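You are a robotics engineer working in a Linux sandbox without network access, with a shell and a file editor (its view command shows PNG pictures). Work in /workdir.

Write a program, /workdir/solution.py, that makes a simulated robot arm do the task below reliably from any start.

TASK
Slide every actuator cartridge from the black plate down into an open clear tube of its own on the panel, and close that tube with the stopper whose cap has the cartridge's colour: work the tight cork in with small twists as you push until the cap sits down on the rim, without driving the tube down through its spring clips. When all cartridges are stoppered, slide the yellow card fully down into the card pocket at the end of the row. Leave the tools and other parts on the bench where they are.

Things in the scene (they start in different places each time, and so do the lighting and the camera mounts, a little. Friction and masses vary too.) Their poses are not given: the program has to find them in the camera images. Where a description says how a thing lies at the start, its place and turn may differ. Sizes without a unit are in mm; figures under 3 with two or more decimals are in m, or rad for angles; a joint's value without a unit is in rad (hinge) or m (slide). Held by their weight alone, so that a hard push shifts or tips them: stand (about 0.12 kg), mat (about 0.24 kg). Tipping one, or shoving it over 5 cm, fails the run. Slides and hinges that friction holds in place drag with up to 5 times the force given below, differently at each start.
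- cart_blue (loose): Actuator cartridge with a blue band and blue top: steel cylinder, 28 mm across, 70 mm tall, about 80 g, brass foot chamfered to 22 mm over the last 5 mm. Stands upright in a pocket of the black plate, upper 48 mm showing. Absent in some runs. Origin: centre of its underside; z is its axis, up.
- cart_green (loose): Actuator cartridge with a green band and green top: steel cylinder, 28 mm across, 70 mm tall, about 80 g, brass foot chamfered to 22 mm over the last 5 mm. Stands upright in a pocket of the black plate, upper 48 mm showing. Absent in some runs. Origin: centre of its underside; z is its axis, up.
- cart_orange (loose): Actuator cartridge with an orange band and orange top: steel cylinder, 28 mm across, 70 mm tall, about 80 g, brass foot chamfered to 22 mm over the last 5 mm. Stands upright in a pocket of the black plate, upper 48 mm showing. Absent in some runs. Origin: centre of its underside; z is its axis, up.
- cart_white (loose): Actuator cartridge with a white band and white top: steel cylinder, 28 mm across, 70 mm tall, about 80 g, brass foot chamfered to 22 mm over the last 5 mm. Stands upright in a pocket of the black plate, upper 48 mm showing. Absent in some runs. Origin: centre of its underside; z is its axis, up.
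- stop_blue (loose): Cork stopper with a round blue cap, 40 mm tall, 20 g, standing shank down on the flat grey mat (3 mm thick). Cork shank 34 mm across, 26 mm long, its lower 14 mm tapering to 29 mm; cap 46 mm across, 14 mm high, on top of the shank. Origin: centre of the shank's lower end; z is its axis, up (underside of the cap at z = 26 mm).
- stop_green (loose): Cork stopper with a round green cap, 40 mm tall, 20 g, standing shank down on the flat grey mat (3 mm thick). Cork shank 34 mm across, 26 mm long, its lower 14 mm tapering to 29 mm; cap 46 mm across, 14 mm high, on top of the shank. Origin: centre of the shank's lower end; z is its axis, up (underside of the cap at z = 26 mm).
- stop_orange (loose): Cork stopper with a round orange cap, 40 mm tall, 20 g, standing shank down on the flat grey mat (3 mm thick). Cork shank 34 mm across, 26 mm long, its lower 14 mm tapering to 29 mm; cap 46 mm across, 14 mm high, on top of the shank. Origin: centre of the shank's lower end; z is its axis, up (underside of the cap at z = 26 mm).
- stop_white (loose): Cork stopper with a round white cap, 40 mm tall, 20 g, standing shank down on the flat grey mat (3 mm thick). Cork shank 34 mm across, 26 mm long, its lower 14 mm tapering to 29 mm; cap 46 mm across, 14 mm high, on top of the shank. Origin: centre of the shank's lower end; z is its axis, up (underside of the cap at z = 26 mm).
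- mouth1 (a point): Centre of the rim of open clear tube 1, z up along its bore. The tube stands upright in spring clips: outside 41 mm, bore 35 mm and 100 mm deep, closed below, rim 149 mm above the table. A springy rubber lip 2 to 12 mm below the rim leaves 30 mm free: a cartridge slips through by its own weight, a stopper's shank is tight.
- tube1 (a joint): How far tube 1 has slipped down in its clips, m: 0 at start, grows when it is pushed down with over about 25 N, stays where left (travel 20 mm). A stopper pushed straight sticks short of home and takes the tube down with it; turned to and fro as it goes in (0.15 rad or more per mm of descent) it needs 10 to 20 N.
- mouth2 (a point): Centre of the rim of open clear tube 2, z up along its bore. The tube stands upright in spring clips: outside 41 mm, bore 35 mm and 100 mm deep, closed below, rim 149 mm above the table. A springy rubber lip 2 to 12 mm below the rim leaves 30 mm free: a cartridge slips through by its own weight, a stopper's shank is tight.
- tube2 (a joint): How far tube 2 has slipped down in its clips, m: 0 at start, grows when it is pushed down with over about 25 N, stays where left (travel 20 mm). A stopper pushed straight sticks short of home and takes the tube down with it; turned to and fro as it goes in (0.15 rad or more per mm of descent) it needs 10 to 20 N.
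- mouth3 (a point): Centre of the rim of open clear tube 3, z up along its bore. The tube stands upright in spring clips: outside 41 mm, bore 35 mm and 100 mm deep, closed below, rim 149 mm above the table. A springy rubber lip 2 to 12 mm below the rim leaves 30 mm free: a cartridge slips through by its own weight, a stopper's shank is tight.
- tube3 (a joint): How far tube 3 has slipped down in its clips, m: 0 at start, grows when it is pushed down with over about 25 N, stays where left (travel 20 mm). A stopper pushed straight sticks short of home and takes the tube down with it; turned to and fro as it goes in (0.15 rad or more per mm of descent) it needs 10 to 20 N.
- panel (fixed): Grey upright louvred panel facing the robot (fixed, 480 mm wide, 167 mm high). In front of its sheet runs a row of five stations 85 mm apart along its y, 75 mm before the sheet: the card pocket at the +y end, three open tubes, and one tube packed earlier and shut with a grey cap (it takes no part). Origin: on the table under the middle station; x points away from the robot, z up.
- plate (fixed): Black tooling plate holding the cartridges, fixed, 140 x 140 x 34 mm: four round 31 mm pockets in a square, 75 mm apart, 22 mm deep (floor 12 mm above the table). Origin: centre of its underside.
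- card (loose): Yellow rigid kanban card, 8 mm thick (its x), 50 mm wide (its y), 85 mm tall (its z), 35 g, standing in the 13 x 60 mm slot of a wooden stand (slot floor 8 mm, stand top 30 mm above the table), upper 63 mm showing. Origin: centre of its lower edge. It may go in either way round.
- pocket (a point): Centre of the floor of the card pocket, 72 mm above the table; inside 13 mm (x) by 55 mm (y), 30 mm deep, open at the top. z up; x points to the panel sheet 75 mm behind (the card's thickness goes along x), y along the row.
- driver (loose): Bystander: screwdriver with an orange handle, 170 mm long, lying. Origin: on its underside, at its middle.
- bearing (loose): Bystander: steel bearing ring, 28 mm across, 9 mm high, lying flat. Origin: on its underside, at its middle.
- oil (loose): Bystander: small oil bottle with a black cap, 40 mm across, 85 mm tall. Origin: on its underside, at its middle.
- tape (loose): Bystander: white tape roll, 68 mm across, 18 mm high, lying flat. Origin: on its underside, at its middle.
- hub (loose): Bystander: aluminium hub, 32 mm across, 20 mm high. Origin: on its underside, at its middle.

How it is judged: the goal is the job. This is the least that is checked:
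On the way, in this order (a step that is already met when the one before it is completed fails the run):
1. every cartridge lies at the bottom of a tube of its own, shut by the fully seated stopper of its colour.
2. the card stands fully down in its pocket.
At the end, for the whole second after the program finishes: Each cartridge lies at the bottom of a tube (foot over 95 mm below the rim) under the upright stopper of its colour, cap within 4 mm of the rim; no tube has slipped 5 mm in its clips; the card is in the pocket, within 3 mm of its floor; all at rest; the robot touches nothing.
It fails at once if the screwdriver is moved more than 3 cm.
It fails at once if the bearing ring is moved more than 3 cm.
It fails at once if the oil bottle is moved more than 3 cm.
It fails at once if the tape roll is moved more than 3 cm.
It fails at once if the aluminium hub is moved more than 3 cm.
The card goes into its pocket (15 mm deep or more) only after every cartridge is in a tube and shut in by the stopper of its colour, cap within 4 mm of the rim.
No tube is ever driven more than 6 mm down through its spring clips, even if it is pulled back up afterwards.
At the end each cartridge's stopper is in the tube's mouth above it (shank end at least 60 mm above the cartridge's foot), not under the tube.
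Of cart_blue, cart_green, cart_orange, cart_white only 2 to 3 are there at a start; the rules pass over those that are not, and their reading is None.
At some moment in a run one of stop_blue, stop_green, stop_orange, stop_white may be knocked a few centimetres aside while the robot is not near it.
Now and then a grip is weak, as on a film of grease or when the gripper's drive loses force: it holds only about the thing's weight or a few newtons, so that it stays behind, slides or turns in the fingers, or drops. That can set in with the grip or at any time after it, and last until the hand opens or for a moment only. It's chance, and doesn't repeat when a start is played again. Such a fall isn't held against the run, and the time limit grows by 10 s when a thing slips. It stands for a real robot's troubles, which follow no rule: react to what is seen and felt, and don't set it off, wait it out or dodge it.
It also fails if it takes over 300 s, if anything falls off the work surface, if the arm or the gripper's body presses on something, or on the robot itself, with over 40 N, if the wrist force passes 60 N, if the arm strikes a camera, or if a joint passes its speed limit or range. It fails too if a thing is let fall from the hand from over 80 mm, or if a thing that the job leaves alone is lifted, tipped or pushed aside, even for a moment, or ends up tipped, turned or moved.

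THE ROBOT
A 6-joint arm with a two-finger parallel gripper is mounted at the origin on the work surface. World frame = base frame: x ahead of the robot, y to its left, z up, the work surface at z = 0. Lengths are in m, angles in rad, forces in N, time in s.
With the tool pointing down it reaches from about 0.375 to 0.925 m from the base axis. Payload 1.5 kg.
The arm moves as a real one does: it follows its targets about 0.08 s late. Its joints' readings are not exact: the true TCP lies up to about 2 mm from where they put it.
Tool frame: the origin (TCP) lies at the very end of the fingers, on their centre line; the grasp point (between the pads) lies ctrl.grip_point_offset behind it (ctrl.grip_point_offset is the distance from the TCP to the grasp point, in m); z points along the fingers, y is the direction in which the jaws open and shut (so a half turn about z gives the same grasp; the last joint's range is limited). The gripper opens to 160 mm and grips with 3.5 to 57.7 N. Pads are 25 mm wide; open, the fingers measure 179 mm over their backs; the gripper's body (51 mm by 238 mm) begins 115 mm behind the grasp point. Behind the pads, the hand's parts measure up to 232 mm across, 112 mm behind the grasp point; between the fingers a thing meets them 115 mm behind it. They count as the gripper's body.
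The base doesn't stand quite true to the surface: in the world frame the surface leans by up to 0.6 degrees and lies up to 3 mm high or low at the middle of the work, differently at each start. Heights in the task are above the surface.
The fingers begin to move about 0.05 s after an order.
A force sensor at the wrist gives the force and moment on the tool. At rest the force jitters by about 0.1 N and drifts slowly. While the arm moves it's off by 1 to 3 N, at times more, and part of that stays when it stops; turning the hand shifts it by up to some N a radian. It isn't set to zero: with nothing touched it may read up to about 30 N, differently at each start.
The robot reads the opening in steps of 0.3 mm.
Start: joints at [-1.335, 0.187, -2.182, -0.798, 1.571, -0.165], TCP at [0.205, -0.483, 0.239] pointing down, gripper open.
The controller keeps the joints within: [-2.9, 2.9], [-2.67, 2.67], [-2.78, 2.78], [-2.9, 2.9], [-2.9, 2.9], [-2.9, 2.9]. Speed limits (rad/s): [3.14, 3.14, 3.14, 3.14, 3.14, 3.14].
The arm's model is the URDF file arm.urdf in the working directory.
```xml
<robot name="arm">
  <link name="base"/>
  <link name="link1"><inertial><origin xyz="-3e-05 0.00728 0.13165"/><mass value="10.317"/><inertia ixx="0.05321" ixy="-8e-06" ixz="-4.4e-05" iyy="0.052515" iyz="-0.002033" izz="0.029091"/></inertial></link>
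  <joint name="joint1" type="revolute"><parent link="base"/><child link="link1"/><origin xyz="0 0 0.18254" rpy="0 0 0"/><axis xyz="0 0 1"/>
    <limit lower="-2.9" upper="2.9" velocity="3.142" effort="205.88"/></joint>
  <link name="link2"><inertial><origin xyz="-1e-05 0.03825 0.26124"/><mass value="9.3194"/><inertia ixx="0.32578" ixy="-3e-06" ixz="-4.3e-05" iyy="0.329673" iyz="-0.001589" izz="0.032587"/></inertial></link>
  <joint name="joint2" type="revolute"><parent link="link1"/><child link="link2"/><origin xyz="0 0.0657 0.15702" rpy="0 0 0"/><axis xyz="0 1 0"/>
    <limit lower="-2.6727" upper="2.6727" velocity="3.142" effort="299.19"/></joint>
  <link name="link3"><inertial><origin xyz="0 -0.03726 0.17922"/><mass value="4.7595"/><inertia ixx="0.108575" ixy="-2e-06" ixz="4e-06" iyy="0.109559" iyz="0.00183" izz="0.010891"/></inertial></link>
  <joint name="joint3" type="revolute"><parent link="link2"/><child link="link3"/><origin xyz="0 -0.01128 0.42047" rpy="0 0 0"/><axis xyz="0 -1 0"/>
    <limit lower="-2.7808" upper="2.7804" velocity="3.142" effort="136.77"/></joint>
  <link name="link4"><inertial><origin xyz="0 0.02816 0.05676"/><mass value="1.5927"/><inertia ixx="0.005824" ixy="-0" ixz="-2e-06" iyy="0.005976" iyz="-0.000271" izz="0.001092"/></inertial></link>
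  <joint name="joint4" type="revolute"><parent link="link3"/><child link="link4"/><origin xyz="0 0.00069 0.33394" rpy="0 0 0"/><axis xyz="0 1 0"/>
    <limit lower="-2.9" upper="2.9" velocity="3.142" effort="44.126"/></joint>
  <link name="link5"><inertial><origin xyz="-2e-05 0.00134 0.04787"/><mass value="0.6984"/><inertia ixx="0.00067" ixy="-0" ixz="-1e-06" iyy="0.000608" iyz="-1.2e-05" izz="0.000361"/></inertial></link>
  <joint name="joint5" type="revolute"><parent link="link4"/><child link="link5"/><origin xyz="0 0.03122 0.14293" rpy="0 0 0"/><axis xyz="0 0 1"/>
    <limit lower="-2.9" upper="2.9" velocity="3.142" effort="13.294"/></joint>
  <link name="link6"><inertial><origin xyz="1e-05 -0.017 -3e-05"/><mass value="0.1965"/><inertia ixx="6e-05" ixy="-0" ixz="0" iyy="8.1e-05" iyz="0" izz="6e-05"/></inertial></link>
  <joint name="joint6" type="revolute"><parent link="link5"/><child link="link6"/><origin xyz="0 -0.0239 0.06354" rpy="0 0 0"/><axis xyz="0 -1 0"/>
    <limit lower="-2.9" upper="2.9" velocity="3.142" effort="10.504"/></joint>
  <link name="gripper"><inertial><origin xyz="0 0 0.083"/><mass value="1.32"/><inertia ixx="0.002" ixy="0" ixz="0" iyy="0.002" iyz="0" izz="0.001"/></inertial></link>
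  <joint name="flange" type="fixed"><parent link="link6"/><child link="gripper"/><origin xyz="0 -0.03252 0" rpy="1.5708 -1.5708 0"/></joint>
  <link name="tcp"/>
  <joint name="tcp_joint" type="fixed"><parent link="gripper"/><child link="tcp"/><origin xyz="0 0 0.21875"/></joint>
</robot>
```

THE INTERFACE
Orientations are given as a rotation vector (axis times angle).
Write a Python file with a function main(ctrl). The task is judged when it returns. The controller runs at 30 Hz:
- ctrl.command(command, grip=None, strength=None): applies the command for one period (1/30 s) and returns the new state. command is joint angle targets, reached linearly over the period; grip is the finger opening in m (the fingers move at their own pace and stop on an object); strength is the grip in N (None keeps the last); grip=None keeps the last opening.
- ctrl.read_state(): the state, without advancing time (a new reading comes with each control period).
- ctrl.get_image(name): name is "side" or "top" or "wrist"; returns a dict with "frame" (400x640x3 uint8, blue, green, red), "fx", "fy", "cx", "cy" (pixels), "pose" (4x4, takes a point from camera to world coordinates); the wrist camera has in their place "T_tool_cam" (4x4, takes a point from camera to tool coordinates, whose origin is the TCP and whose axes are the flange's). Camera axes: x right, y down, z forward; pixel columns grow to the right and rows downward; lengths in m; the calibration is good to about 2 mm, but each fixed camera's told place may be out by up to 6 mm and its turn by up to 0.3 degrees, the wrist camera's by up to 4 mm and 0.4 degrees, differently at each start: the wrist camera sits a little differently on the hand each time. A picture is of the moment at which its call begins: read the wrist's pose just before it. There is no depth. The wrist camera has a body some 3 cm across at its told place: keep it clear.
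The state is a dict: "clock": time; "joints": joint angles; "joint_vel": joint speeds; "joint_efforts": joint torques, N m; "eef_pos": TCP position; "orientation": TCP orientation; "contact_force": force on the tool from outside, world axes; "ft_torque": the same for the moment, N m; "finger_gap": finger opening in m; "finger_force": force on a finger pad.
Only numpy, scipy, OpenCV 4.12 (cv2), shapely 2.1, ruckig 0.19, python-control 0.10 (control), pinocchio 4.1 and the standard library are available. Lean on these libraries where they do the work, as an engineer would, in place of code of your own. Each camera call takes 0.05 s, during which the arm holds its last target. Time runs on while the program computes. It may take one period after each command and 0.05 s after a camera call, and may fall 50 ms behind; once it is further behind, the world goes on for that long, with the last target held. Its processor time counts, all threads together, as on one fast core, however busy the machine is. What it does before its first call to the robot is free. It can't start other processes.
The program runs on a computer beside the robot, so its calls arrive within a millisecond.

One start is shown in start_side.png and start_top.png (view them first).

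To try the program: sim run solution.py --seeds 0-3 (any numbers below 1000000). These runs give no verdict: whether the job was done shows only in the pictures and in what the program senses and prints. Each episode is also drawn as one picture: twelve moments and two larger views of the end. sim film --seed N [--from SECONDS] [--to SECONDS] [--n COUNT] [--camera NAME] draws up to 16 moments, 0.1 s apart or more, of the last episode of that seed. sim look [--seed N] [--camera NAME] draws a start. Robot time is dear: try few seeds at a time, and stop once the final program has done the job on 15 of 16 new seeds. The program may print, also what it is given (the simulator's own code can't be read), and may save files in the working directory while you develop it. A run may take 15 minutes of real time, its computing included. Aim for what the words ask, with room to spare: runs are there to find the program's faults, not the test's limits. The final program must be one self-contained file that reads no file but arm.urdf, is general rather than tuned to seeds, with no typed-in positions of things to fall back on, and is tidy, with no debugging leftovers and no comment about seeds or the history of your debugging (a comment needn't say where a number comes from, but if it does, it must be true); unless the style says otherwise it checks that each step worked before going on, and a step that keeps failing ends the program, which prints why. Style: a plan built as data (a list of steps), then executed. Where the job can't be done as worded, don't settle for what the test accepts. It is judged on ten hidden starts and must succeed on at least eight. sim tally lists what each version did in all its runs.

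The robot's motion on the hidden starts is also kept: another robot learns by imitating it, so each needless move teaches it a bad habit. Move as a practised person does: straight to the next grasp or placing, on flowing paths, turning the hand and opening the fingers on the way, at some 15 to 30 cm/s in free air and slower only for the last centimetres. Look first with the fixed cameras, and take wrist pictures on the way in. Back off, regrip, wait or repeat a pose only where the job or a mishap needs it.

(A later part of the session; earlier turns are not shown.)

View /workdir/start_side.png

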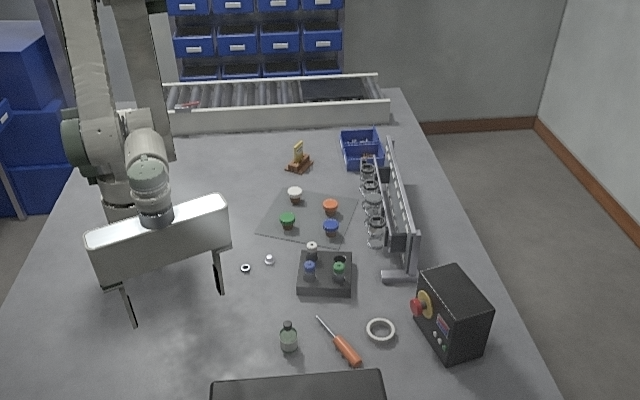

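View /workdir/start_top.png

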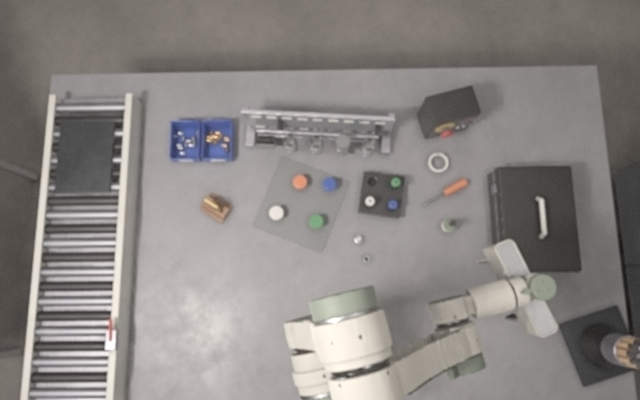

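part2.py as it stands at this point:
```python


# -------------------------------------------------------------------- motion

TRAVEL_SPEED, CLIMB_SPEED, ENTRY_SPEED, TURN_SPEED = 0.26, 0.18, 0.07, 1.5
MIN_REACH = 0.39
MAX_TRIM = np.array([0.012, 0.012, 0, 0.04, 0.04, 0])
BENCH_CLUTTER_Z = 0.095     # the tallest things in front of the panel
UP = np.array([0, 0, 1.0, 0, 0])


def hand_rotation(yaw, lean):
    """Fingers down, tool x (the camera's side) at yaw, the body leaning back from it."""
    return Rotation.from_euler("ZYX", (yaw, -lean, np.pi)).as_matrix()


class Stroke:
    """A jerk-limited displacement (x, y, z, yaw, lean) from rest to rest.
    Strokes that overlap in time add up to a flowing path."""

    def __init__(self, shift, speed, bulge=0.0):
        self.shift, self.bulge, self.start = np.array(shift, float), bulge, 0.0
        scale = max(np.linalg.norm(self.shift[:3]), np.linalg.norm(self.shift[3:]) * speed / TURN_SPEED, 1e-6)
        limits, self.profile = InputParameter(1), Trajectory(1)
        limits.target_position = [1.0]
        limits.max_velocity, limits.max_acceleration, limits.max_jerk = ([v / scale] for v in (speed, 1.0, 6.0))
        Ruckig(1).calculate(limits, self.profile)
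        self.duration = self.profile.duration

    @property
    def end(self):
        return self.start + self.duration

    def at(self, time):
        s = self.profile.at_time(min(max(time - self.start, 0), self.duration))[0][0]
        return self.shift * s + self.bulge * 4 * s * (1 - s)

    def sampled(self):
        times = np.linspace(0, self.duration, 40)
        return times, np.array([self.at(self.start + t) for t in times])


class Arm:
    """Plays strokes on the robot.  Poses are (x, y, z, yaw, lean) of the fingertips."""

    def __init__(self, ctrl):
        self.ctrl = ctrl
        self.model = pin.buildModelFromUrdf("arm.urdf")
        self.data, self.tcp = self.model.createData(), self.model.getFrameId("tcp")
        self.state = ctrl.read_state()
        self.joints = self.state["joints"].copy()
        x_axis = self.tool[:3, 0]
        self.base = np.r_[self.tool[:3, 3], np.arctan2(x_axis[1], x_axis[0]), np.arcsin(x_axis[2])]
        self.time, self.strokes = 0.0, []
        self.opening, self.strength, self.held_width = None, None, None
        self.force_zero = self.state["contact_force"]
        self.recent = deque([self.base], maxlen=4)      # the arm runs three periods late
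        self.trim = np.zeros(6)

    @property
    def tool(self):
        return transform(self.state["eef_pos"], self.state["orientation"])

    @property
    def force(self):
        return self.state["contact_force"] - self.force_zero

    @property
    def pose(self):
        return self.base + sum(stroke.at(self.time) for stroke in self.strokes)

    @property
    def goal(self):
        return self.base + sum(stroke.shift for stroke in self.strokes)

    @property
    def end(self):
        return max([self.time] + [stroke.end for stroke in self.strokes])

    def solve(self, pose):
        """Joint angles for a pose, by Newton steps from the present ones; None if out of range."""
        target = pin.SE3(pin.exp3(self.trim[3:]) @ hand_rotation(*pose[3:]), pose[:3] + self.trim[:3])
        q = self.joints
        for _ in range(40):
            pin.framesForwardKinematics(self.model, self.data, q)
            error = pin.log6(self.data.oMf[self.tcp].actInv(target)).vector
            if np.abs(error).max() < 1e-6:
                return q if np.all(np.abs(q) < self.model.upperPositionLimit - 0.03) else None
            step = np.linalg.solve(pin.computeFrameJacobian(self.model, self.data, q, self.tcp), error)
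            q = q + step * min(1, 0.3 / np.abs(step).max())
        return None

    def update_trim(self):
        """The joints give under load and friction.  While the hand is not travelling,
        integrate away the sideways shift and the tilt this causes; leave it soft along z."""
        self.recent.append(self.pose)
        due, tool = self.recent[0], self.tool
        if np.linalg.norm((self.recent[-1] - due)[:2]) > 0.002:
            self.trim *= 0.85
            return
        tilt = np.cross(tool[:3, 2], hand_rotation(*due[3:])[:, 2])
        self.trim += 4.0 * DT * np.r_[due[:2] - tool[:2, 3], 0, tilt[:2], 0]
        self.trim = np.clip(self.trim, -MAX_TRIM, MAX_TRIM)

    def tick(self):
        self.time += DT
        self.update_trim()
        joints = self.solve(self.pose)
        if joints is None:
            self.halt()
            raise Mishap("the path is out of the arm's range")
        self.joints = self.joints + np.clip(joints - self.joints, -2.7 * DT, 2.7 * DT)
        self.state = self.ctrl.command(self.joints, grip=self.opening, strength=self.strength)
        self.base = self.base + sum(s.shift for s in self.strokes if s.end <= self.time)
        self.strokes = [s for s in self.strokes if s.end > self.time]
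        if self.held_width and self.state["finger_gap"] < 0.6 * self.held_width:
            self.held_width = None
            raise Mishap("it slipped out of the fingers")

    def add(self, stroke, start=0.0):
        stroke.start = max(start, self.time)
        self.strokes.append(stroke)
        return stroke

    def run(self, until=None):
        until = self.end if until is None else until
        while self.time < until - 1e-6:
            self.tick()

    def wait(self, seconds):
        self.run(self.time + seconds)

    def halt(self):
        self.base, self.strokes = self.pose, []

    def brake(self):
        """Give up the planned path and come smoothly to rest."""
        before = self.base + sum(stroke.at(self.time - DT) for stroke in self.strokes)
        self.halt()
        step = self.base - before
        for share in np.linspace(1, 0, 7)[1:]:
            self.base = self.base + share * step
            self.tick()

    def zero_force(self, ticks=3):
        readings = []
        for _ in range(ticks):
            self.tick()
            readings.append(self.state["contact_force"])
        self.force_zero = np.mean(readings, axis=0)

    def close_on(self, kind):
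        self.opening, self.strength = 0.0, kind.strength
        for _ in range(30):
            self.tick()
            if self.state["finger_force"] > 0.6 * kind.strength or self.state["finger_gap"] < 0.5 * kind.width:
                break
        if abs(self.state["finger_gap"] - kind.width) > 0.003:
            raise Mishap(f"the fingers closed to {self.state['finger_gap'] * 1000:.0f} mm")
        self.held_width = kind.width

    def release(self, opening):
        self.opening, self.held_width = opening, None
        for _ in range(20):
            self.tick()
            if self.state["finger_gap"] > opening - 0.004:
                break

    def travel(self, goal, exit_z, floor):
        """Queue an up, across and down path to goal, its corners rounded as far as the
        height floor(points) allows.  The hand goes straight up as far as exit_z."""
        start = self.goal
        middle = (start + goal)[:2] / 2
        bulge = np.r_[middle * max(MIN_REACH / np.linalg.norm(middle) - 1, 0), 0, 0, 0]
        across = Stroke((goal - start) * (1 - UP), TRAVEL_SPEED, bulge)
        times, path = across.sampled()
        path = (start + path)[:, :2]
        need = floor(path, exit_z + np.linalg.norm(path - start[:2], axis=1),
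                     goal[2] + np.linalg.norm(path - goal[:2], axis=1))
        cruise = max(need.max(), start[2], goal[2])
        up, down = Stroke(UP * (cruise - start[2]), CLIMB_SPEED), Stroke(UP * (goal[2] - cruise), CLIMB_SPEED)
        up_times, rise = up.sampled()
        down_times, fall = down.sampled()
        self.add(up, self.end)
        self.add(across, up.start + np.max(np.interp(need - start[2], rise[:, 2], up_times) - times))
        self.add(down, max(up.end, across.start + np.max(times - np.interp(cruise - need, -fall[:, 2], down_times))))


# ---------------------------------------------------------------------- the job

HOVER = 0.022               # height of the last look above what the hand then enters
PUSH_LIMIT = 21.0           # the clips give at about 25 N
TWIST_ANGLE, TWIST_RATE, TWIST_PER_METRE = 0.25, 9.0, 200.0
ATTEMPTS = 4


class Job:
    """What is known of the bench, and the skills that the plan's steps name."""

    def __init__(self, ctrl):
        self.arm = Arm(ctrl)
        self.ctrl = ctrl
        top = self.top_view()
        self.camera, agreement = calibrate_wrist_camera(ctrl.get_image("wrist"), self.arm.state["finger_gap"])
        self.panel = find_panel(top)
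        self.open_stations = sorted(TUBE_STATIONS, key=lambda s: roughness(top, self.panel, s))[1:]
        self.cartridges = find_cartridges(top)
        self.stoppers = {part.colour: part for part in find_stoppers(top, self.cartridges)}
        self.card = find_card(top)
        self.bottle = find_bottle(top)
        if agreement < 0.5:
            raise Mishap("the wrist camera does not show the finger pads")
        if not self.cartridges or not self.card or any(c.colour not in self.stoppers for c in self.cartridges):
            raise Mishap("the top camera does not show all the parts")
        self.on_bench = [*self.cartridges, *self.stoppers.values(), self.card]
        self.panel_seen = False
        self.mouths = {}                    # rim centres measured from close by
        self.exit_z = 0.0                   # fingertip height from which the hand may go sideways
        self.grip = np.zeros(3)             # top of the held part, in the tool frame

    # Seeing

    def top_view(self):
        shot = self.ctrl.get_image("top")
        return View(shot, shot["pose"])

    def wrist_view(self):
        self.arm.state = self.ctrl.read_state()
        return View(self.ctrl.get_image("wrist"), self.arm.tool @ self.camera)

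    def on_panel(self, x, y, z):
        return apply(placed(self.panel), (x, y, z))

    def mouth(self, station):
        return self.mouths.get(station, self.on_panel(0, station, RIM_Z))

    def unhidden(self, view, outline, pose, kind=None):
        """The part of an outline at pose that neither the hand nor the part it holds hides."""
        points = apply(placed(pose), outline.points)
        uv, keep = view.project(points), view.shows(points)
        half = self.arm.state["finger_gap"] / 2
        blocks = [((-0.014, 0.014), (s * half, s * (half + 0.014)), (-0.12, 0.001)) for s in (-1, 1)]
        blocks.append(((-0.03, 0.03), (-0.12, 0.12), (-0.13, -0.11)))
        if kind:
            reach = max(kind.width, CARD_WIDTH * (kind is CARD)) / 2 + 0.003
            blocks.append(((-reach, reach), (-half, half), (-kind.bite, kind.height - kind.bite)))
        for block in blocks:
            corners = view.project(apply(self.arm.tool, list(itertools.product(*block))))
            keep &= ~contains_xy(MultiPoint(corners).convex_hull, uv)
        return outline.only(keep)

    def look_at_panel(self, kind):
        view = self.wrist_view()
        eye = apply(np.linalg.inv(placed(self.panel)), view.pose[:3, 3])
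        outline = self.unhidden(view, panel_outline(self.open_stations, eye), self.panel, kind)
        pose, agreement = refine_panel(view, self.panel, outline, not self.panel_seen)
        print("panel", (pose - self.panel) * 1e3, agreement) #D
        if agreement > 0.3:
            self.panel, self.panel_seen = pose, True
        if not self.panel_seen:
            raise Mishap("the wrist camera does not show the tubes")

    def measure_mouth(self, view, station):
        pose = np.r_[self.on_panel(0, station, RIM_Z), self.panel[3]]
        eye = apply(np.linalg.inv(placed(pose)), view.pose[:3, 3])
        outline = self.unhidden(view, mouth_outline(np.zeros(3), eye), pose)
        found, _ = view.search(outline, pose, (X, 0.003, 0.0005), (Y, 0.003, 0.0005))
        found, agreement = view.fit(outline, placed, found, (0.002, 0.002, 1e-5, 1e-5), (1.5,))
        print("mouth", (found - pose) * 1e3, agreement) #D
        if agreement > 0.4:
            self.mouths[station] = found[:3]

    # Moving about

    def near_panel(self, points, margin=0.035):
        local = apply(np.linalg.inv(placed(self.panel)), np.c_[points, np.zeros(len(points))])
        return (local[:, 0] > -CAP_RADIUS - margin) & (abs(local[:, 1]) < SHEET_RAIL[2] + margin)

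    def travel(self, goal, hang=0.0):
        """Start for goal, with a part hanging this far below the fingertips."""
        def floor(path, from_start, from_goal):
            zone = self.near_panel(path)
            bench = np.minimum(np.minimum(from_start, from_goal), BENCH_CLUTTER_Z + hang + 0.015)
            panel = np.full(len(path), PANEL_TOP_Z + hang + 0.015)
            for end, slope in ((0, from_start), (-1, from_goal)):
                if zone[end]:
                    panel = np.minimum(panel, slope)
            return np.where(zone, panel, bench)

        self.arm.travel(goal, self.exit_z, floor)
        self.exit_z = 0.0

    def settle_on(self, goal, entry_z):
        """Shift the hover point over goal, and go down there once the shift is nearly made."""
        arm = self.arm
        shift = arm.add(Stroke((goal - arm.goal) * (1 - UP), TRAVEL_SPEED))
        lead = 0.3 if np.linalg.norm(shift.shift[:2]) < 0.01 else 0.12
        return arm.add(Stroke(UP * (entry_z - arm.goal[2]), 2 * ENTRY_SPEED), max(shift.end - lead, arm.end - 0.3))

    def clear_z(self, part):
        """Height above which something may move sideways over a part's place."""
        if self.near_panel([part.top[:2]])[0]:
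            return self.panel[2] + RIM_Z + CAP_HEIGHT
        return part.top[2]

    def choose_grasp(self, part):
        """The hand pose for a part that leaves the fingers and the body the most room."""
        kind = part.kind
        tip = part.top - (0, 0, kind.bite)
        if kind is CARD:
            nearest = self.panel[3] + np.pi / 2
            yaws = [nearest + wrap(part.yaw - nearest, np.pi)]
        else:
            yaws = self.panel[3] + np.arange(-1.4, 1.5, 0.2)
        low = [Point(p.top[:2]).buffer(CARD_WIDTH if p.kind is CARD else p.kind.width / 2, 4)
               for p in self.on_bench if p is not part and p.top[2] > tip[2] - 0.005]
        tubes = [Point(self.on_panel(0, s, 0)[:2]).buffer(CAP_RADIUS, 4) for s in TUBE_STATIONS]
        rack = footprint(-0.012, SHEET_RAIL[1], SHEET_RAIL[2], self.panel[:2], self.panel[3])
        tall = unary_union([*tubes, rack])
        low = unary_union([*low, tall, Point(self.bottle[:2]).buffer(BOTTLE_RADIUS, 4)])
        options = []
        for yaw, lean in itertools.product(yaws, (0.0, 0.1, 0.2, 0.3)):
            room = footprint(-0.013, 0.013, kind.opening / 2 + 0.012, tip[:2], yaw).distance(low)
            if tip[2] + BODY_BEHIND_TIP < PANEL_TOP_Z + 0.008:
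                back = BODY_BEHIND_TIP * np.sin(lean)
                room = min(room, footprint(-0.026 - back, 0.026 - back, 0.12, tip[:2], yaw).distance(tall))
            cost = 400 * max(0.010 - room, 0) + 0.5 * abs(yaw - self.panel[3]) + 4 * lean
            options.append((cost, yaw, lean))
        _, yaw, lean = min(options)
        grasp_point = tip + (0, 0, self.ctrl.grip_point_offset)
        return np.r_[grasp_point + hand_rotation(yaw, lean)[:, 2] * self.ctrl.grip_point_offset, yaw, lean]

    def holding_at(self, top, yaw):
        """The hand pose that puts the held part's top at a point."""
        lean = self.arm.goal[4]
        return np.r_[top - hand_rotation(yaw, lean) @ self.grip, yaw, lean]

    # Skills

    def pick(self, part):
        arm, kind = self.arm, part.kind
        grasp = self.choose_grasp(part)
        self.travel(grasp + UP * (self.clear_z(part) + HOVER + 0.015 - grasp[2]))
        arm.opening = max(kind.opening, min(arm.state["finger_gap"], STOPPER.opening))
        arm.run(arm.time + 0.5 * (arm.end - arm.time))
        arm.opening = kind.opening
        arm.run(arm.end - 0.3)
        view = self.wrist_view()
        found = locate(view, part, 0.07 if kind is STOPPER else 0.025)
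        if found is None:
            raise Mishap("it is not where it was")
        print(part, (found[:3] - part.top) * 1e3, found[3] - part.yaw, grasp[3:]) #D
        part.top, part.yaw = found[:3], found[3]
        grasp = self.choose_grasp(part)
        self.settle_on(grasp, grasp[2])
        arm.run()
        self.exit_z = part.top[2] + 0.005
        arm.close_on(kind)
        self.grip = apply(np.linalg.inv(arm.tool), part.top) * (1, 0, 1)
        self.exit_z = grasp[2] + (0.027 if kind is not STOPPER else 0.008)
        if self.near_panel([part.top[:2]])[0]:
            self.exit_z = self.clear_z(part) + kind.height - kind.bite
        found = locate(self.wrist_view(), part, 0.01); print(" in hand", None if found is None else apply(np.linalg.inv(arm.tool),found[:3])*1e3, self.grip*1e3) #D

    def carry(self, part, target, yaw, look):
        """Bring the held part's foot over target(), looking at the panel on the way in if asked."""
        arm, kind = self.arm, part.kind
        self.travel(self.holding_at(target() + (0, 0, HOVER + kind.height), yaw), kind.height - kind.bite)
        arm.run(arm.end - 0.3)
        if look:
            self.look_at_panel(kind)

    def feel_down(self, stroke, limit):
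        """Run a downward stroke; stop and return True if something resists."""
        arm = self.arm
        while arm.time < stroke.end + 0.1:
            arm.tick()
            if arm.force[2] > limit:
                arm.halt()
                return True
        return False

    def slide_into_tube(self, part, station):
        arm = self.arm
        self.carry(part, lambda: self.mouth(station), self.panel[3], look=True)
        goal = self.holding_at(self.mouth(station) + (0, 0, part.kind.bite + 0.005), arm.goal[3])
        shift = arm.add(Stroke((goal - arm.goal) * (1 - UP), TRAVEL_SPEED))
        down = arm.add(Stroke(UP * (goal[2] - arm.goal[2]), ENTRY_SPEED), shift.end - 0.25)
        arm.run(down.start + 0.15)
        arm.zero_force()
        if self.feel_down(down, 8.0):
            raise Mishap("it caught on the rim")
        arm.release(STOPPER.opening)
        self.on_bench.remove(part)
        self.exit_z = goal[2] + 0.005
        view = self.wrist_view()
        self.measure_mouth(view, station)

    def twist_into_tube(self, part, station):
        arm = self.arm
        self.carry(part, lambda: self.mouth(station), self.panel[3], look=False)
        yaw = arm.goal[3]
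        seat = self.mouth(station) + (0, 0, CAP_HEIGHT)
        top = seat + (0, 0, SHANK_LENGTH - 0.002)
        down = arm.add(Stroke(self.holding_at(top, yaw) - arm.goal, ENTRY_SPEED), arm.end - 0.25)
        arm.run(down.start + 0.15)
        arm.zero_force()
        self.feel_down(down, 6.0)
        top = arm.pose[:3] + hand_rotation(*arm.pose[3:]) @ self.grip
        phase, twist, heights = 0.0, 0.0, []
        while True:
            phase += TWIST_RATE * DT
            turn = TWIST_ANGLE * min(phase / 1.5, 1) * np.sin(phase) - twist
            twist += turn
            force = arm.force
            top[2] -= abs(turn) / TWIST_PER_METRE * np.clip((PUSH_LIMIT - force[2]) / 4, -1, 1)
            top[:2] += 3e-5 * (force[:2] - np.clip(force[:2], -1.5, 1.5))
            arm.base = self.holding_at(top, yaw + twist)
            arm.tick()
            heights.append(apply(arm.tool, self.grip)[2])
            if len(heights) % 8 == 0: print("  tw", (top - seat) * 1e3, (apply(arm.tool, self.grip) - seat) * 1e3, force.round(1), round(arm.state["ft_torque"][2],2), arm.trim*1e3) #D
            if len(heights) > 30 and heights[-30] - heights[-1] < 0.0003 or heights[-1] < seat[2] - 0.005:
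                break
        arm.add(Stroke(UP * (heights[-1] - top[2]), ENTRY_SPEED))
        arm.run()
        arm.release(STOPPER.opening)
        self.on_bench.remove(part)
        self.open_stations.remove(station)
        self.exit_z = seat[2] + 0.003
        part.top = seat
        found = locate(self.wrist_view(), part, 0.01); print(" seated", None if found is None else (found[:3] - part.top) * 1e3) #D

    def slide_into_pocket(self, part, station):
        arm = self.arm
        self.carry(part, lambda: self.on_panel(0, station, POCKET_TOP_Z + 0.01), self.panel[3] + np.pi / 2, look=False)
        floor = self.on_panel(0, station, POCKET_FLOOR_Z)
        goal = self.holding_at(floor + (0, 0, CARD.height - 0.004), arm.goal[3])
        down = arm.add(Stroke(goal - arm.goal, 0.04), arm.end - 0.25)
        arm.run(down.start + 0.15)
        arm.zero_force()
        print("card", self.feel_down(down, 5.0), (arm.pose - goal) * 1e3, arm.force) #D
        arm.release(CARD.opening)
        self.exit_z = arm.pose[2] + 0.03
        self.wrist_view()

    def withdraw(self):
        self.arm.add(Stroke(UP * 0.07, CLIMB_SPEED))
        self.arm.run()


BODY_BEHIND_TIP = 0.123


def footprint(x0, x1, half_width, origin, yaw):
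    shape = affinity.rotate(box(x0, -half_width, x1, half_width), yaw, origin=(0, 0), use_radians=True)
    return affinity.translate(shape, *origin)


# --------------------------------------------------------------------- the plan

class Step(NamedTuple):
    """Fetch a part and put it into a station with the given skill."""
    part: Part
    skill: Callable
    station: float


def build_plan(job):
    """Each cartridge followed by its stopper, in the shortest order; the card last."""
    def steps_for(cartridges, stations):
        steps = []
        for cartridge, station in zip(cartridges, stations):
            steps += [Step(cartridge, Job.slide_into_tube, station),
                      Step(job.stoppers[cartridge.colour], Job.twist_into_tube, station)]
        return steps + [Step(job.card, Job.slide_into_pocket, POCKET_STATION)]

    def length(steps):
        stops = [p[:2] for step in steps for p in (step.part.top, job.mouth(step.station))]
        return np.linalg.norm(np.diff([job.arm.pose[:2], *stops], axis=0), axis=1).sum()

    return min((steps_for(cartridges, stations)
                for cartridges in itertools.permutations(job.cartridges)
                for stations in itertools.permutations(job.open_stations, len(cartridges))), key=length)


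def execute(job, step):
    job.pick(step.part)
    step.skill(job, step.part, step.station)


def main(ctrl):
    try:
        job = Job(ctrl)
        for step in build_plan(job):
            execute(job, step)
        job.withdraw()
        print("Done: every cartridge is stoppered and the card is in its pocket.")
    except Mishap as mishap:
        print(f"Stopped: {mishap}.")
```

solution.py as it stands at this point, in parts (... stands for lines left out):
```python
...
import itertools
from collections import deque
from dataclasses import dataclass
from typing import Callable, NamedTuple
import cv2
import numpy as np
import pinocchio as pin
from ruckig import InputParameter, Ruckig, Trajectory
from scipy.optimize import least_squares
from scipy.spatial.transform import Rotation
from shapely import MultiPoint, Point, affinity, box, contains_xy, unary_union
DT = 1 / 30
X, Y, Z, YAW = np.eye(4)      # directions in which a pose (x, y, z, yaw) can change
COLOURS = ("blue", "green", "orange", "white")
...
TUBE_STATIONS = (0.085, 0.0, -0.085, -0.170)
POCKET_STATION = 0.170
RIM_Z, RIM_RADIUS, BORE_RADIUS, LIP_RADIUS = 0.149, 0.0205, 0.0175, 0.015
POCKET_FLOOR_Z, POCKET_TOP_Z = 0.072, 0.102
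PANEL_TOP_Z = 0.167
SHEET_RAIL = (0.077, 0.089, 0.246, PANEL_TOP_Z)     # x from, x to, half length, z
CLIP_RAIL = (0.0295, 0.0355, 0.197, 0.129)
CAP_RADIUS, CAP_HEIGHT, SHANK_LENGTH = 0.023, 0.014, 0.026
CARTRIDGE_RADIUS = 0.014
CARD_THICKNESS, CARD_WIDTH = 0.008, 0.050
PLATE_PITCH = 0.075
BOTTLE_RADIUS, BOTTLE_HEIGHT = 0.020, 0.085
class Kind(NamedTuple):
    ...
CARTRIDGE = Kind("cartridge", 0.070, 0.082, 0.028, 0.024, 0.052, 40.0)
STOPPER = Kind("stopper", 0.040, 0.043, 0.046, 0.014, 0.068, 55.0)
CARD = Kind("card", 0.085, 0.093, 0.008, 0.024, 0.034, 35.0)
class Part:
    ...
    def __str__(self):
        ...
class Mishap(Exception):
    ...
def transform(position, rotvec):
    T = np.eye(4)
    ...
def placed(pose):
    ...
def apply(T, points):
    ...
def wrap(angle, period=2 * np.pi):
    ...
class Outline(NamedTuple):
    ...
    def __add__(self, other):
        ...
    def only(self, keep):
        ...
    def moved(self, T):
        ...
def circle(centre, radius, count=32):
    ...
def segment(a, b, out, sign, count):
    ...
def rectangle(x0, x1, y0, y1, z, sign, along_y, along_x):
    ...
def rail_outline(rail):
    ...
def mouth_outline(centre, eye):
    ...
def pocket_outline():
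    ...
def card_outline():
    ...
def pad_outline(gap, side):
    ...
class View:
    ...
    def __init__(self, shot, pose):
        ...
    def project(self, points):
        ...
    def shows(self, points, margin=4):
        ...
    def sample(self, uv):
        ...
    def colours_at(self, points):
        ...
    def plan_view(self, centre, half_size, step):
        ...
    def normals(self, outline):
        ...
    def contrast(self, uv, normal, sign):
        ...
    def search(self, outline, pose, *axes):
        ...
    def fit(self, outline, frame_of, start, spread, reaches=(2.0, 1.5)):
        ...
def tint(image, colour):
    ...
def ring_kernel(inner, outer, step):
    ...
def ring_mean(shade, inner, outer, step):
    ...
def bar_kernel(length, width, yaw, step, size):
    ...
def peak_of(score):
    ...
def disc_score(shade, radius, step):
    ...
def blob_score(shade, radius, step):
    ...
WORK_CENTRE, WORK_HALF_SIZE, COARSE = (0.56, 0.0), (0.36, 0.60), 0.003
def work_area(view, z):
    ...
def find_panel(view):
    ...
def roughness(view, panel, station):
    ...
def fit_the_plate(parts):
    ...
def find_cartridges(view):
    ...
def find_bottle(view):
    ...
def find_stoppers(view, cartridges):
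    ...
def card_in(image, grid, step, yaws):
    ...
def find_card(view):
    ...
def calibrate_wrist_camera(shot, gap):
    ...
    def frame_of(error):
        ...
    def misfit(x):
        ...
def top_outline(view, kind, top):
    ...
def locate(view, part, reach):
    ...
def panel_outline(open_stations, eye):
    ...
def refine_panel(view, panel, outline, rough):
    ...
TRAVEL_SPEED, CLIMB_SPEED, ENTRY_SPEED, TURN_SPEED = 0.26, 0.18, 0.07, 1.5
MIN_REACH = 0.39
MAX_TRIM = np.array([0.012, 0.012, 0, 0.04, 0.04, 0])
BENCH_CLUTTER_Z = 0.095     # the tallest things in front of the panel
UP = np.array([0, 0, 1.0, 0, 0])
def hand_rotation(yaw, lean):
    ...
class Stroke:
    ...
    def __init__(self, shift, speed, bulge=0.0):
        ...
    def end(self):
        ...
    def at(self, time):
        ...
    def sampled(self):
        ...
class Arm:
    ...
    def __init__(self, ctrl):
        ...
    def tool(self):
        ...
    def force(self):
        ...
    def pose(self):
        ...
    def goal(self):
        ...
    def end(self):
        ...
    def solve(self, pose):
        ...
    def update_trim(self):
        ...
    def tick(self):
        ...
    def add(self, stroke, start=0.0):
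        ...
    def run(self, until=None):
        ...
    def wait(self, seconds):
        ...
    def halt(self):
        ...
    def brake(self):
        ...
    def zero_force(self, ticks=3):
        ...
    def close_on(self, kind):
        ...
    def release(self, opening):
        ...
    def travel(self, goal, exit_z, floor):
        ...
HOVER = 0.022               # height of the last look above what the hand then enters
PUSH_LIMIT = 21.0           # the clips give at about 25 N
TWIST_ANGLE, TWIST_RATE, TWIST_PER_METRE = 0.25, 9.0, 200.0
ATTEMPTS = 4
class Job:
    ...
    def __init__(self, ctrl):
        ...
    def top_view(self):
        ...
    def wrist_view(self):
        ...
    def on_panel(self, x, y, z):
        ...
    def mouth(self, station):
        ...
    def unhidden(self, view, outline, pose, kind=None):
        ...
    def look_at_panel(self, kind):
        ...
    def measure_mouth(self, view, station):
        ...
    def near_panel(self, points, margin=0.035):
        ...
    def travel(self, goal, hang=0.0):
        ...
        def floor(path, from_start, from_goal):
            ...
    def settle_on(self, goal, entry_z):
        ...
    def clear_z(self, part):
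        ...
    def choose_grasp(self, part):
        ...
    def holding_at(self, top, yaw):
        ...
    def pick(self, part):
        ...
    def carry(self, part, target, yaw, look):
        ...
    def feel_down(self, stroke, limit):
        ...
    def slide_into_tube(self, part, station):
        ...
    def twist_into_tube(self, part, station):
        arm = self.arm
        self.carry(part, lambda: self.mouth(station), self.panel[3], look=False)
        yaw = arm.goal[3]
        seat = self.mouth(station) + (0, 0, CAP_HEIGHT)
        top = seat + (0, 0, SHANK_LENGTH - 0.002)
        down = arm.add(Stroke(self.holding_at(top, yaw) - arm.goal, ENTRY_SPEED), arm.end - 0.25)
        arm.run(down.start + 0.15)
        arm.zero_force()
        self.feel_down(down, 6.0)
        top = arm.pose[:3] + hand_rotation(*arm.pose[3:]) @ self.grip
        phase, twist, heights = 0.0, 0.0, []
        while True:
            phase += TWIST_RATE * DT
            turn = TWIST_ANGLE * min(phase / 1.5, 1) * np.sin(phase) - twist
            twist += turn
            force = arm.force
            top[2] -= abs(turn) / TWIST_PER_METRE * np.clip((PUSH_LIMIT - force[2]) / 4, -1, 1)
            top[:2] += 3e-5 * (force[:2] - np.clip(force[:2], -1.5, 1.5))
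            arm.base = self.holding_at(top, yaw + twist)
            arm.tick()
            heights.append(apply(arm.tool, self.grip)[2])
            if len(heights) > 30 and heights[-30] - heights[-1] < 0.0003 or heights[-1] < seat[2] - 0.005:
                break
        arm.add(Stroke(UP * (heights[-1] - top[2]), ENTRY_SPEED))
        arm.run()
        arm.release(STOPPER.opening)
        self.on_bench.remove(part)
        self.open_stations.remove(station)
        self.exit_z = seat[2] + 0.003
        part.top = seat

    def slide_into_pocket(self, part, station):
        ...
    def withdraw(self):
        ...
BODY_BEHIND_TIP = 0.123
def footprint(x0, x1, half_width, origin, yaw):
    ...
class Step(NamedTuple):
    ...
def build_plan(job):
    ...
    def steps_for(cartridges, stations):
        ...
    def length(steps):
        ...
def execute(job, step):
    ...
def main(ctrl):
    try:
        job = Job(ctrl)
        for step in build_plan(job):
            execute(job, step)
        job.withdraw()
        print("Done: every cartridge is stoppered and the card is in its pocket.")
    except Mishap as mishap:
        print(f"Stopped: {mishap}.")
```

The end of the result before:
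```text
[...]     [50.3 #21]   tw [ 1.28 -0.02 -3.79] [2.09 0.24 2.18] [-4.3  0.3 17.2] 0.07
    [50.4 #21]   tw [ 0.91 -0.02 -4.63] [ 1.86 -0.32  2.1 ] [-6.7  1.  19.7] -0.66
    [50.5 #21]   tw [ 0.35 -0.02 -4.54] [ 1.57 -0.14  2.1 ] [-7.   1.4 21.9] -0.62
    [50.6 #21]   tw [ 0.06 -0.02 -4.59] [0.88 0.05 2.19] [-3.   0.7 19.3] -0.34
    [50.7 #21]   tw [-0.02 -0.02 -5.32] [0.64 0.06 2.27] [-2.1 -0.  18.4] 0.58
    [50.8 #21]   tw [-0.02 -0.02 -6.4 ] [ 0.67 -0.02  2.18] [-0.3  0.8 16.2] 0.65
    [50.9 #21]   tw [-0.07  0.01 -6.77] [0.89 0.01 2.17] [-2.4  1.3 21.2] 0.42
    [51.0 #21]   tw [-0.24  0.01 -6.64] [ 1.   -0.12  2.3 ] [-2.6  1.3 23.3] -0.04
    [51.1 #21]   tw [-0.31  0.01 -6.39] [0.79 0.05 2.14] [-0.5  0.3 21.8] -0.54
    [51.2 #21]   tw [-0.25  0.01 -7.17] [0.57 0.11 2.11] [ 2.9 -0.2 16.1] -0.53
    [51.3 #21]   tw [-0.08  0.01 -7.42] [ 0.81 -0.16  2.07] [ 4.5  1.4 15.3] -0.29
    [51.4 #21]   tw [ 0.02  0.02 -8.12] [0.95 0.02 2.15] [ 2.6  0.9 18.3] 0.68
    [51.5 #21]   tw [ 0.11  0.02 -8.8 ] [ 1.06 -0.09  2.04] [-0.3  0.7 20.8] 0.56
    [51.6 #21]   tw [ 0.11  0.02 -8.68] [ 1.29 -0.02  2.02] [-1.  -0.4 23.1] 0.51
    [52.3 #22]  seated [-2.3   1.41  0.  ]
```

```bash
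cd /workdir; python3 - <<'E'
s=open('trial.py').read()
s=s.replace("        phase, twist, heights = 0.0, 0.0, []\n","        phase, twist, heights = 0.0, 0.0, []\n        mode=3-len(self.open_stations); PUSH_LIMIT=22; lean0=arm.goal[4]; tip=0; TIP=[.05,.09,-.09][mode]\n")
s=s.replace("            arm.base = self.holding_at(top, yaw + twist)\n","""            depth=SHANK_LENGTH-(apply(arm.tool, self.grip)[2]-seat[2])
            tip+=np.clip(TIP*np.interp(depth,[.004,.011,.019,.023],[0,1,1,0])-tip,-.004,.004)
            R=hand_rotation(yaw+twist,lean0+tip); pivot=self.grip+[0,0,.026]
            arm.base=np.r_[top-[0,0,.026]-R@pivot,yaw+twist,lean0+tip]
""")
s=s.replace("if len(heights) % 8 == 0:","if len(heights) % 3 == 0 and heights[-1]-seat[2]<.016:").replace(', arm.trim*1e3) #D',',round(tip,2))').replace("heights[-30]","heights[-20]")
s=s.replace("        for step in build_plan(job):","        for step in build_plan(job)[:-1]:")
open('exp.py','w').write(s)
E
sim run exp.py --seeds 2 | grep -E "tw|peaks|seated|Stop"
```

```text
  peaks (forces smoothed over 0.04 s; joint_speed as a share of its limit): {'wrist_N': 36.15, 'joint_speed': 0.79}
    [13.8 #7]   tw [-0.08  0.   13.03] [-0.81 -0.18 15.67] [-2.6 -1.5  2.6] -0.11 0.04
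    [13.9 #7]   tw [-0.22  0.   12.74] [-0.79 -0.33 15.05] [-3.  -0.2  4.5] -0.1 0.05
    [14.0 #7]   tw [-0.38  0.   12.03] [-0.91 -0.4  14.92] [-3.6 -0.1  4.9] 0.19 0.05
    [14.1 #7]   tw [-0.48  0.   10.94] [-1.29 -0.47 14.38] [-1.9 -0.1  4.7] 0.19 0.05
    [14.2 #7]   tw [-0.54  0.   10.3 ] [-1.28 -0.29 13.83] [-2.9 -0.1  6.5] 0.19 0.05
    [14.3 #7]   tw [-0.66  0.    9.99] [-1.27 -0.1  13.58] [-2.3 -0.3  6.6] 0.08 0.05
    [14.4 #7]   tw [-0.7   0.    8.99] [-1.26 -0.04 13.48] [-2.  -1.5  5.7] -0.28 0.05
    [14.5 #7]   tw [-0.8  -0.03  8.04] [-1.2  -0.08 13.01] [-2.5 -1.6  7.6] -0.26 0.05
    [14.6 #7]   tw [-0.89 -0.04  7.76] [-1.3  -0.32 12.49] [-1.9 -0.8  9.1] -0.27 0.05
    [14.7 #7]   tw [-0.9  -0.04  7.03] [-1.36 -0.24 12.38] [-0.6 -0.9  8.1] 0.27 0.05
    [14.8 #7]   tw [-0.9  -0.04  5.94] [-1.42 -0.42 11.99] [-1.4  0.2  8.6] 0.31 0.05
    [14.9 #7]   tw [-0.9  -0.04  5.32] [-1.49 -0.23 11.35] [-1.2 -0.7  9.7] 0.22 0.05
    [15.0 #7]   tw [-0.91 -0.04  5.  ] [-1.6  -0.12 11.02] [-1.1 -1.4 10. ] 0.11 0.05
    [15.1 #7]   tw [-0.91 -0.05  3.99] [-1.49  0.12 10.92] [-0.5 -0.9  8.9] -0.4 0.05
    [15.2 #7]   tw [-0.91 -0.06  3.05] [-1.44 -0.03 10.38] [-1.  -0.3 11.5] -0.3 0.05
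    [15.3 #7]   tw [-0.94 -0.06  2.77] [-1.53 -0.27  9.74] [-0.3 -1.3 12.2] -0.27 0.05
    [15.4 #7]   tw [-0.94 -0.06  2.03] [-1.67 -0.28  9.59] [-0.5 -0.8 12.3] 0.4 0.05
    [15.5 #7]   tw [-0.94 -0.06  0.95] [-1.56 -0.52  9.17] [-0.3 -0.1 11.6] 0.43 0.05
    [15.6 #7]   tw [-0.94 -0.06  0.34] [-1.52 -0.34  8.63] [-1.  -0.5 14.7] 0.38 0.05
    [15.7 #7]   tw [-0.94 -0.06  0.01] [-1.41  0.1   8.49] [-0.3 -0.8 15.3] 0.1 0.05
    [15.8 #7]   tw [-0.94 -0.06 -1.  ] [-1.43 -0.07  8.44] [ 0.1 -0.5 15. ] -0.45 0.05
    [15.9 #7]   tw [-0.94 -0.08 -1.94] [-1.16 -0.    8.22] [-0.2 -1.2 16.9] -0.48 0.05
    [16.0 #7]   tw [-0.95 -0.08 -2.06] [-1.11 -0.3   8.05] [-1.7 -0.7 20.5] -0.38 0.05
    [16.1 #7]   tw [-0.95 -0.08 -2.59] [-2.11 -0.46  6.72] [ 1.8 -0.3 12. ] 0.2 0.05
    [16.2 #7]   tw [-0.59 -0.23 -3.67] [-3.05 -0.38  4.54] [ 8.3 -4.6  4.2] 0.43 0.04
    [16.3 #7]   tw [-0.08 -0.38 -4.27] [-2.42  0.    3.38] [ 6.2 -2.6  9. ] 0.3 0.03
    [16.4 #7]   tw [ 0.08 -0.46 -4.61] [-1.58 -0.04  2.76] [ 1.6 -2.2 12.1] 0.04 0.01
    [16.5 #7]   tw [ 0.08 -0.47 -5.63] [-0.72 -0.08  2.16] [ 1.4 -1.6 11.1] -0.44 0.0
    [16.6 #7]   tw [ 0.1  -0.51 -6.56] [-0.39 -0.23  0.73] [ 0.3 -2.1 11.2] -0.18 0.0
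    [16.7 #7]   tw [ 0.1  -0.51 -6.82] [-0.19 -0.11 -0.43] [ 0.2 -0.8 11.2] -0.39 0.0
    [16.8 #7]   tw [ 0.14 -0.51 -7.59] [-0.05 -0.22 -0.66] [ 1.6 -1.3  9.7] 0.58 0.0
    [16.9 #7]   tw [ 0.09 -0.51 -8.67] [ 0.15 -0.43 -0.91] [-3.1 -0.1 15. ] 0.57 0.0
    [17.0 #7]   tw [-0.16 -0.51 -9.2 ] [ 0.63 -0.63 -0.96] [-4.5  1.4 18.7] 0.36 0.0
    [17.1 #7]   tw [-0.37 -0.5  -9.51] [ 0.84 -0.84 -0.89] [-2.6  0.5 17.6] 0.15 0.0
    [17.2 #7]   tw [ -0.63  -0.5  -10.05] [ 0.55 -0.56 -0.93] [-5.4  1.5 19.9] -0.53 0.0
    [17.3 #7]   tw [-1.03 -0.48 -9.81] [ 0.48 -0.37 -0.97] [-6.4  1.2 23.3] -0.36 0.0
    [17.4 #7]   tw [-1.26 -0.43 -9.71] [ 0.16  0.12 -0.89] [-3.2  0.7 20.9] -0.22 0.0
    [18.1 #8]  seated [-0.92  0.72 -0.  ]
    [30.5 #14]   tw [ 0.29 -0.01 10.94] [-1.34 -0.47 15.58] [0.9 0.3 5.5] 0.2 0.08
    [30.6 #14]   tw [ 0.29 -0.01 10.3 ] [-1.28 -0.1  15.  ] [0.2 0.8 7.4] 0.21 0.09
    [30.7 #14]   tw [ 0.29 -0.01  9.99] [-1.48  0.31 14.7 ] [-0.8 -0.6  8.8] 0.1 0.09
    [30.8 #14]   tw [ 0.29 -0.01  8.99] [-1.55  0.39 14.52] [ 0.5 -1.5  8.4] -0.3 0.09
    [30.9 #14]   tw [ 0.29 -0.05  8.04] [-1.4   0.02 13.94] [-0.5 -1.9  8.9] -0.29 0.09
    [31.0 #14]   tw [ 0.29 -0.06  7.76] [-1.46 -0.41 13.33] [-0.1 -0.8 10.5] -0.26 0.09
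    [31.1 #14]   tw [ 0.29 -0.06  7.03] [-1.46 -0.48 13.22] [1.  0.2 9.5] 0.31 0.09
    [31.2 #14]   tw [ 0.29 -0.06  5.94] [-1.4  -0.45 12.75] [ 0.4  1.4 10.4] 0.33 0.09
    [31.3 #14]   tw [ 0.29 -0.06  5.32] [-1.41 -0.05 12.05] [ 0.2 -0.1 12.1] 0.29 0.09
    [31.4 #14]   tw [ 0.29 -0.06  5.  ] [-1.41  0.43 11.71] [ 1.  -1.5 11.9] 0.14 0.09
    [31.5 #14]   tw [ 0.3  -0.06  3.99] [-1.35  0.59 11.57] [ 2.  -1.2 10.8] -0.4 0.09
    [31.6 #14]   tw [ 0.3  -0.08  3.05] [-1.29  0.09 10.92] [-0.6 -2.  11.6] -0.27 0.09
    [31.7 #14]   tw [ 0.3  -0.1   2.77] [-1.25 -0.24 10.56] [ 0.7  0.2 16. ] -0.3 0.09
    [31.8 #14]   tw [ 0.3  -0.1   2.03] [-1.3  -0.51 10.5 ] [-0.1  0.2 15.7] 0.41 0.09
    [31.9 #14]   tw [ 0.3  -0.1   0.95] [-1.1  -0.46 10.3 ] [ 0.7  1.4 15.3] 0.36 0.09
    [32.0 #14]   tw [ 0.3  -0.09  0.34] [-1.09 -0.28  9.81] [-0.   0.4 17.3] 0.42 0.09
    [32.1 #14]   tw [ 0.35 -0.09  0.01] [-2.15  0.94  7.73] [ 3.1 -0.9 12. ] -0.19 0.09
    [32.2 #14]   tw [ 0.58 -0.11 -1.  ] [-2.13  0.66  7.3 ] [ 4.3 -2.2  9.9] -0.29 0.09
    [32.3 #14]   tw [ 0.88 -0.13 -1.94] [-1.86  0.42  6.26] [ 4.4 -2.  10.2] -0.27 0.09
    [32.4 #14]   tw [ 1.12 -0.13 -2.21] [-1.63 -0.22  5.14] [ 4.9  0.1 12.5] -0.23 0.07
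    [32.5 #14]   tw [ 1.3  -0.13 -2.96] [-1.06 -0.47  4.69] [ 2.5 -0.  10.8] 0.48 0.06
    [32.6 #14]   tw [ 1.38 -0.13 -4.04] [-0.67 -0.38  3.55] [ 3.1 -0.1 10.6] 0.51 0.05
    [32.7 #14]   tw [ 1.5  -0.16 -4.64] [-0.34 -0.22  2.21] [ 3.1 -2.2  9.3] 0.35 0.04
    [32.8 #14]   tw [ 1.57 -0.17 -4.98] [ 0.16 -0.49  1.65] [ 2.5 -1.9 11.8] 0.15 0.03
    [32.9 #14]   tw [ 1.59 -0.18 -6.  ] [ 0.62 -0.05  1.07] [ 0.8 -0.5 12.5] -0.6 0.01
    [33.0 #14]   tw [ 1.59 -0.18 -6.93] [ 1.36 -0.03  0.24] [ 0.8 -1.3 12.1] -0.56 0.0
    [33.1 #14]   tw [ 1.49 -0.18 -7.18] [2.06 0.18 0.19] [-3.5  0.  18.8] -0.35 0.0
    [33.2 #14]   tw [ 1.07 -0.17 -7.46] [2.03 0.11 0.19] [-5.8  1.  20.2] 0.54 0.0
    [33.3 #14]   tw [ 0.95 -0.17 -8.31] [ 1.88 -0.36  0.18] [-2.6 -0.9 18.8] 0.68 0.0
    [33.4 #14]   tw [ 0.81 -0.17 -8.7 ] [ 1.87 -0.56  0.17] [-3.  -0.3 20.6] 0.51 0.0
    [33.5 #14]   tw [ 0.57 -0.17 -8.6 ] [ 1.72 -0.89  0.3 ] [-4.7 -1.1 23.6] 0.29 0.0
    [33.6 #14]   tw [ 0.39 -0.18 -8.38] [ 1.59 -0.53  0.2 ] [-1.1 -1.9 20.7] -0.64 0.0
    [34.2 #15]  seated [-2.58  0.4   0.  ]
    [46.4 #21]   tw [ 0.   -0.14 13.03] [ 2.44 -0.53 15.94] [-1.2 -1.   4.3] -0.15 -0.07
    [46.5 #21]   tw [ 0.   -0.16 12.74] [ 2.58  0.07 15.39] [-0.1 -1.7  5.7] -0.11 -0.08
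    [46.6 #21]   tw [ 0.   -0.16 12.03] [ 2.83  0.25 15.28] [-0.5 -1.7  4.8] 0.27 -0.09
    [46.7 #21]   tw [ 0.   -0.26 10.94] [ 2.99 -0.03 14.93] [-0.8 -2.8  5.8] 0.3 -0.09
    [46.8 #21]   tw [-0.03 -0.38 10.3 ] [ 3.03 -0.83 14.29] [-2.1 -2.3  8.6] 0.29 -0.09
    [46.9 #21]   tw [-0.07 -0.45  9.99] [ 3.   -1.37 14.01] [-1.9 -1.9  8.5] 0.16 -0.09
    [47.0 #21]   tw [-0.07 -0.45  8.99] [ 2.91 -1.32 13.83] [-0.6 -1.2  8.2] -0.26 -0.09
    [47.1 #21]   tw [-0.07 -0.45  8.04] [ 2.78 -0.56 13.12] [0.5 0.6 9.3] -0.27 -0.09
    [47.2 #21]   tw [-0.08 -0.45  7.76] [ 2.9   0.16 12.58] [-1.8  0.3  9.6] -0.25 -0.09
    [47.3 #21]   tw [-0.08 -0.45  7.03] [ 2.9   0.24 12.48] [ 0.1 -1.4  9.3] 0.33 -0.09
    [47.4 #21]   tw [-0.08 -0.5   5.94] [ 2.86  0.02 12.  ] [-1.  -2.3  9.8] 0.41 -0.09
    [47.5 #21]   tw [-0.11 -0.57  5.32] [ 2.83 -0.86 11.25] [-1.9 -2.  11.7] 0.34 -0.09
    [47.6 #21]   tw [-0.11 -0.57  5.  ] [ 2.74 -1.19 10.85] [-0.8 -0.4 13.2] 0.21 -0.09
    [47.7 #21]   tw [-0.11 -0.57  3.99] [ 2.63 -1.31 10.65] [-1.  -0.2 13.4] -0.43 -0.09
    [47.8 #21]   tw [-0.12 -0.57  3.05] [ 2.68 -0.74 10.09] [-1.7  0.7 15.1] -0.44 -0.09
    [47.9 #21]   tw [-0.17 -0.57  2.77] [ 2.99 -0.27  9.73] [-2.5  1.  16.1] -0.2 -0.09
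    [48.0 #21]   tw [-0.24 -0.57  2.03] [2.93 0.24 9.69] [-2.  0. 16.] 0.43 -0.09
    [48.1 #21]   tw [-0.33 -0.57  0.95] [ 2.87 -0.3   9.03] [ 1.4 -1.5  9.7] 0.37 -0.09
    [48.2 #21]   tw [-0.27 -0.68  0.34] [ 1.89 -0.88  6.72] [ 3.7 -2.1  8. ] -0.04 -0.09
    [48.3 #21]   tw [-0.1  -0.68  0.01] [ 1.53 -1.06  5.65] [ 3.2 -0.3  7.3] -0.16 -0.08
    [48.4 #21]   tw [-0.07 -0.68 -1.  ] [ 1.61 -1.31  5.02] [ 1.5  1.5 12.3] -0.49 -0.07
    [48.5 #21]   tw [-0.03 -0.67 -1.94] [ 1.21 -0.6   3.65] [ 1.9  1.4 10.4] -0.37 -0.05
    [48.6 #21]   tw [ 0.04 -0.67 -2.21] [ 0.9  -0.09  2.66] [ 2.   0.3 10.3] -0.26 -0.04
    [48.7 #21]   tw [ 0.23 -0.67 -2.96] [0.81 0.07 2.39] [3.4 0.6 7.7] 0.59 -0.03
    [48.8 #21]   tw [ 0.25 -0.67 -4.04] [ 0.55 -0.21  1.57] [1.2 1.1 9.4] 0.62 -0.02
    [48.9 #21]   tw [ 0.25 -0.67 -4.64] [ 0.26 -0.43  0.5 ] [ 0.3  0.3 10.4] 0.59 -0.01
    [49.0 #21]   tw [ 0.29 -0.67 -4.98] [ 0.37 -0.45  0.56] [-1.2  0.6 12.7] -0.15 0.0
    [49.1 #21]   tw [ 0.27 -0.65 -6.  ] [ 0.32 -0.42  0.43] [-2.2  2.  14.6] -0.4 0.0
    [49.2 #21]   tw [ 0.18 -0.61 -6.93] [ 0.62 -0.42  0.42] [-3.6  1.9 15.1] -0.45 0.0
    [49.3 #21]   tw [-0.29 -0.6  -7.1 ] [ 0.83 -0.26  0.49] [-7.4  1.9 20.9] -0.4 0.0
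    [49.4 #21]   tw [-0.78 -0.55 -7.24] [ 0.75 -0.32  0.42] [-7.1  2.  21.7] 0.52 0.0
    [49.5 #21]   tw [-0.99 -0.54 -8.03] [ 0.6  -0.45  0.39] [-3.8  1.1 17.8] 0.47 0.0
    [50.1 #22]  seated [-1.65 -0.24  0.  ]
```

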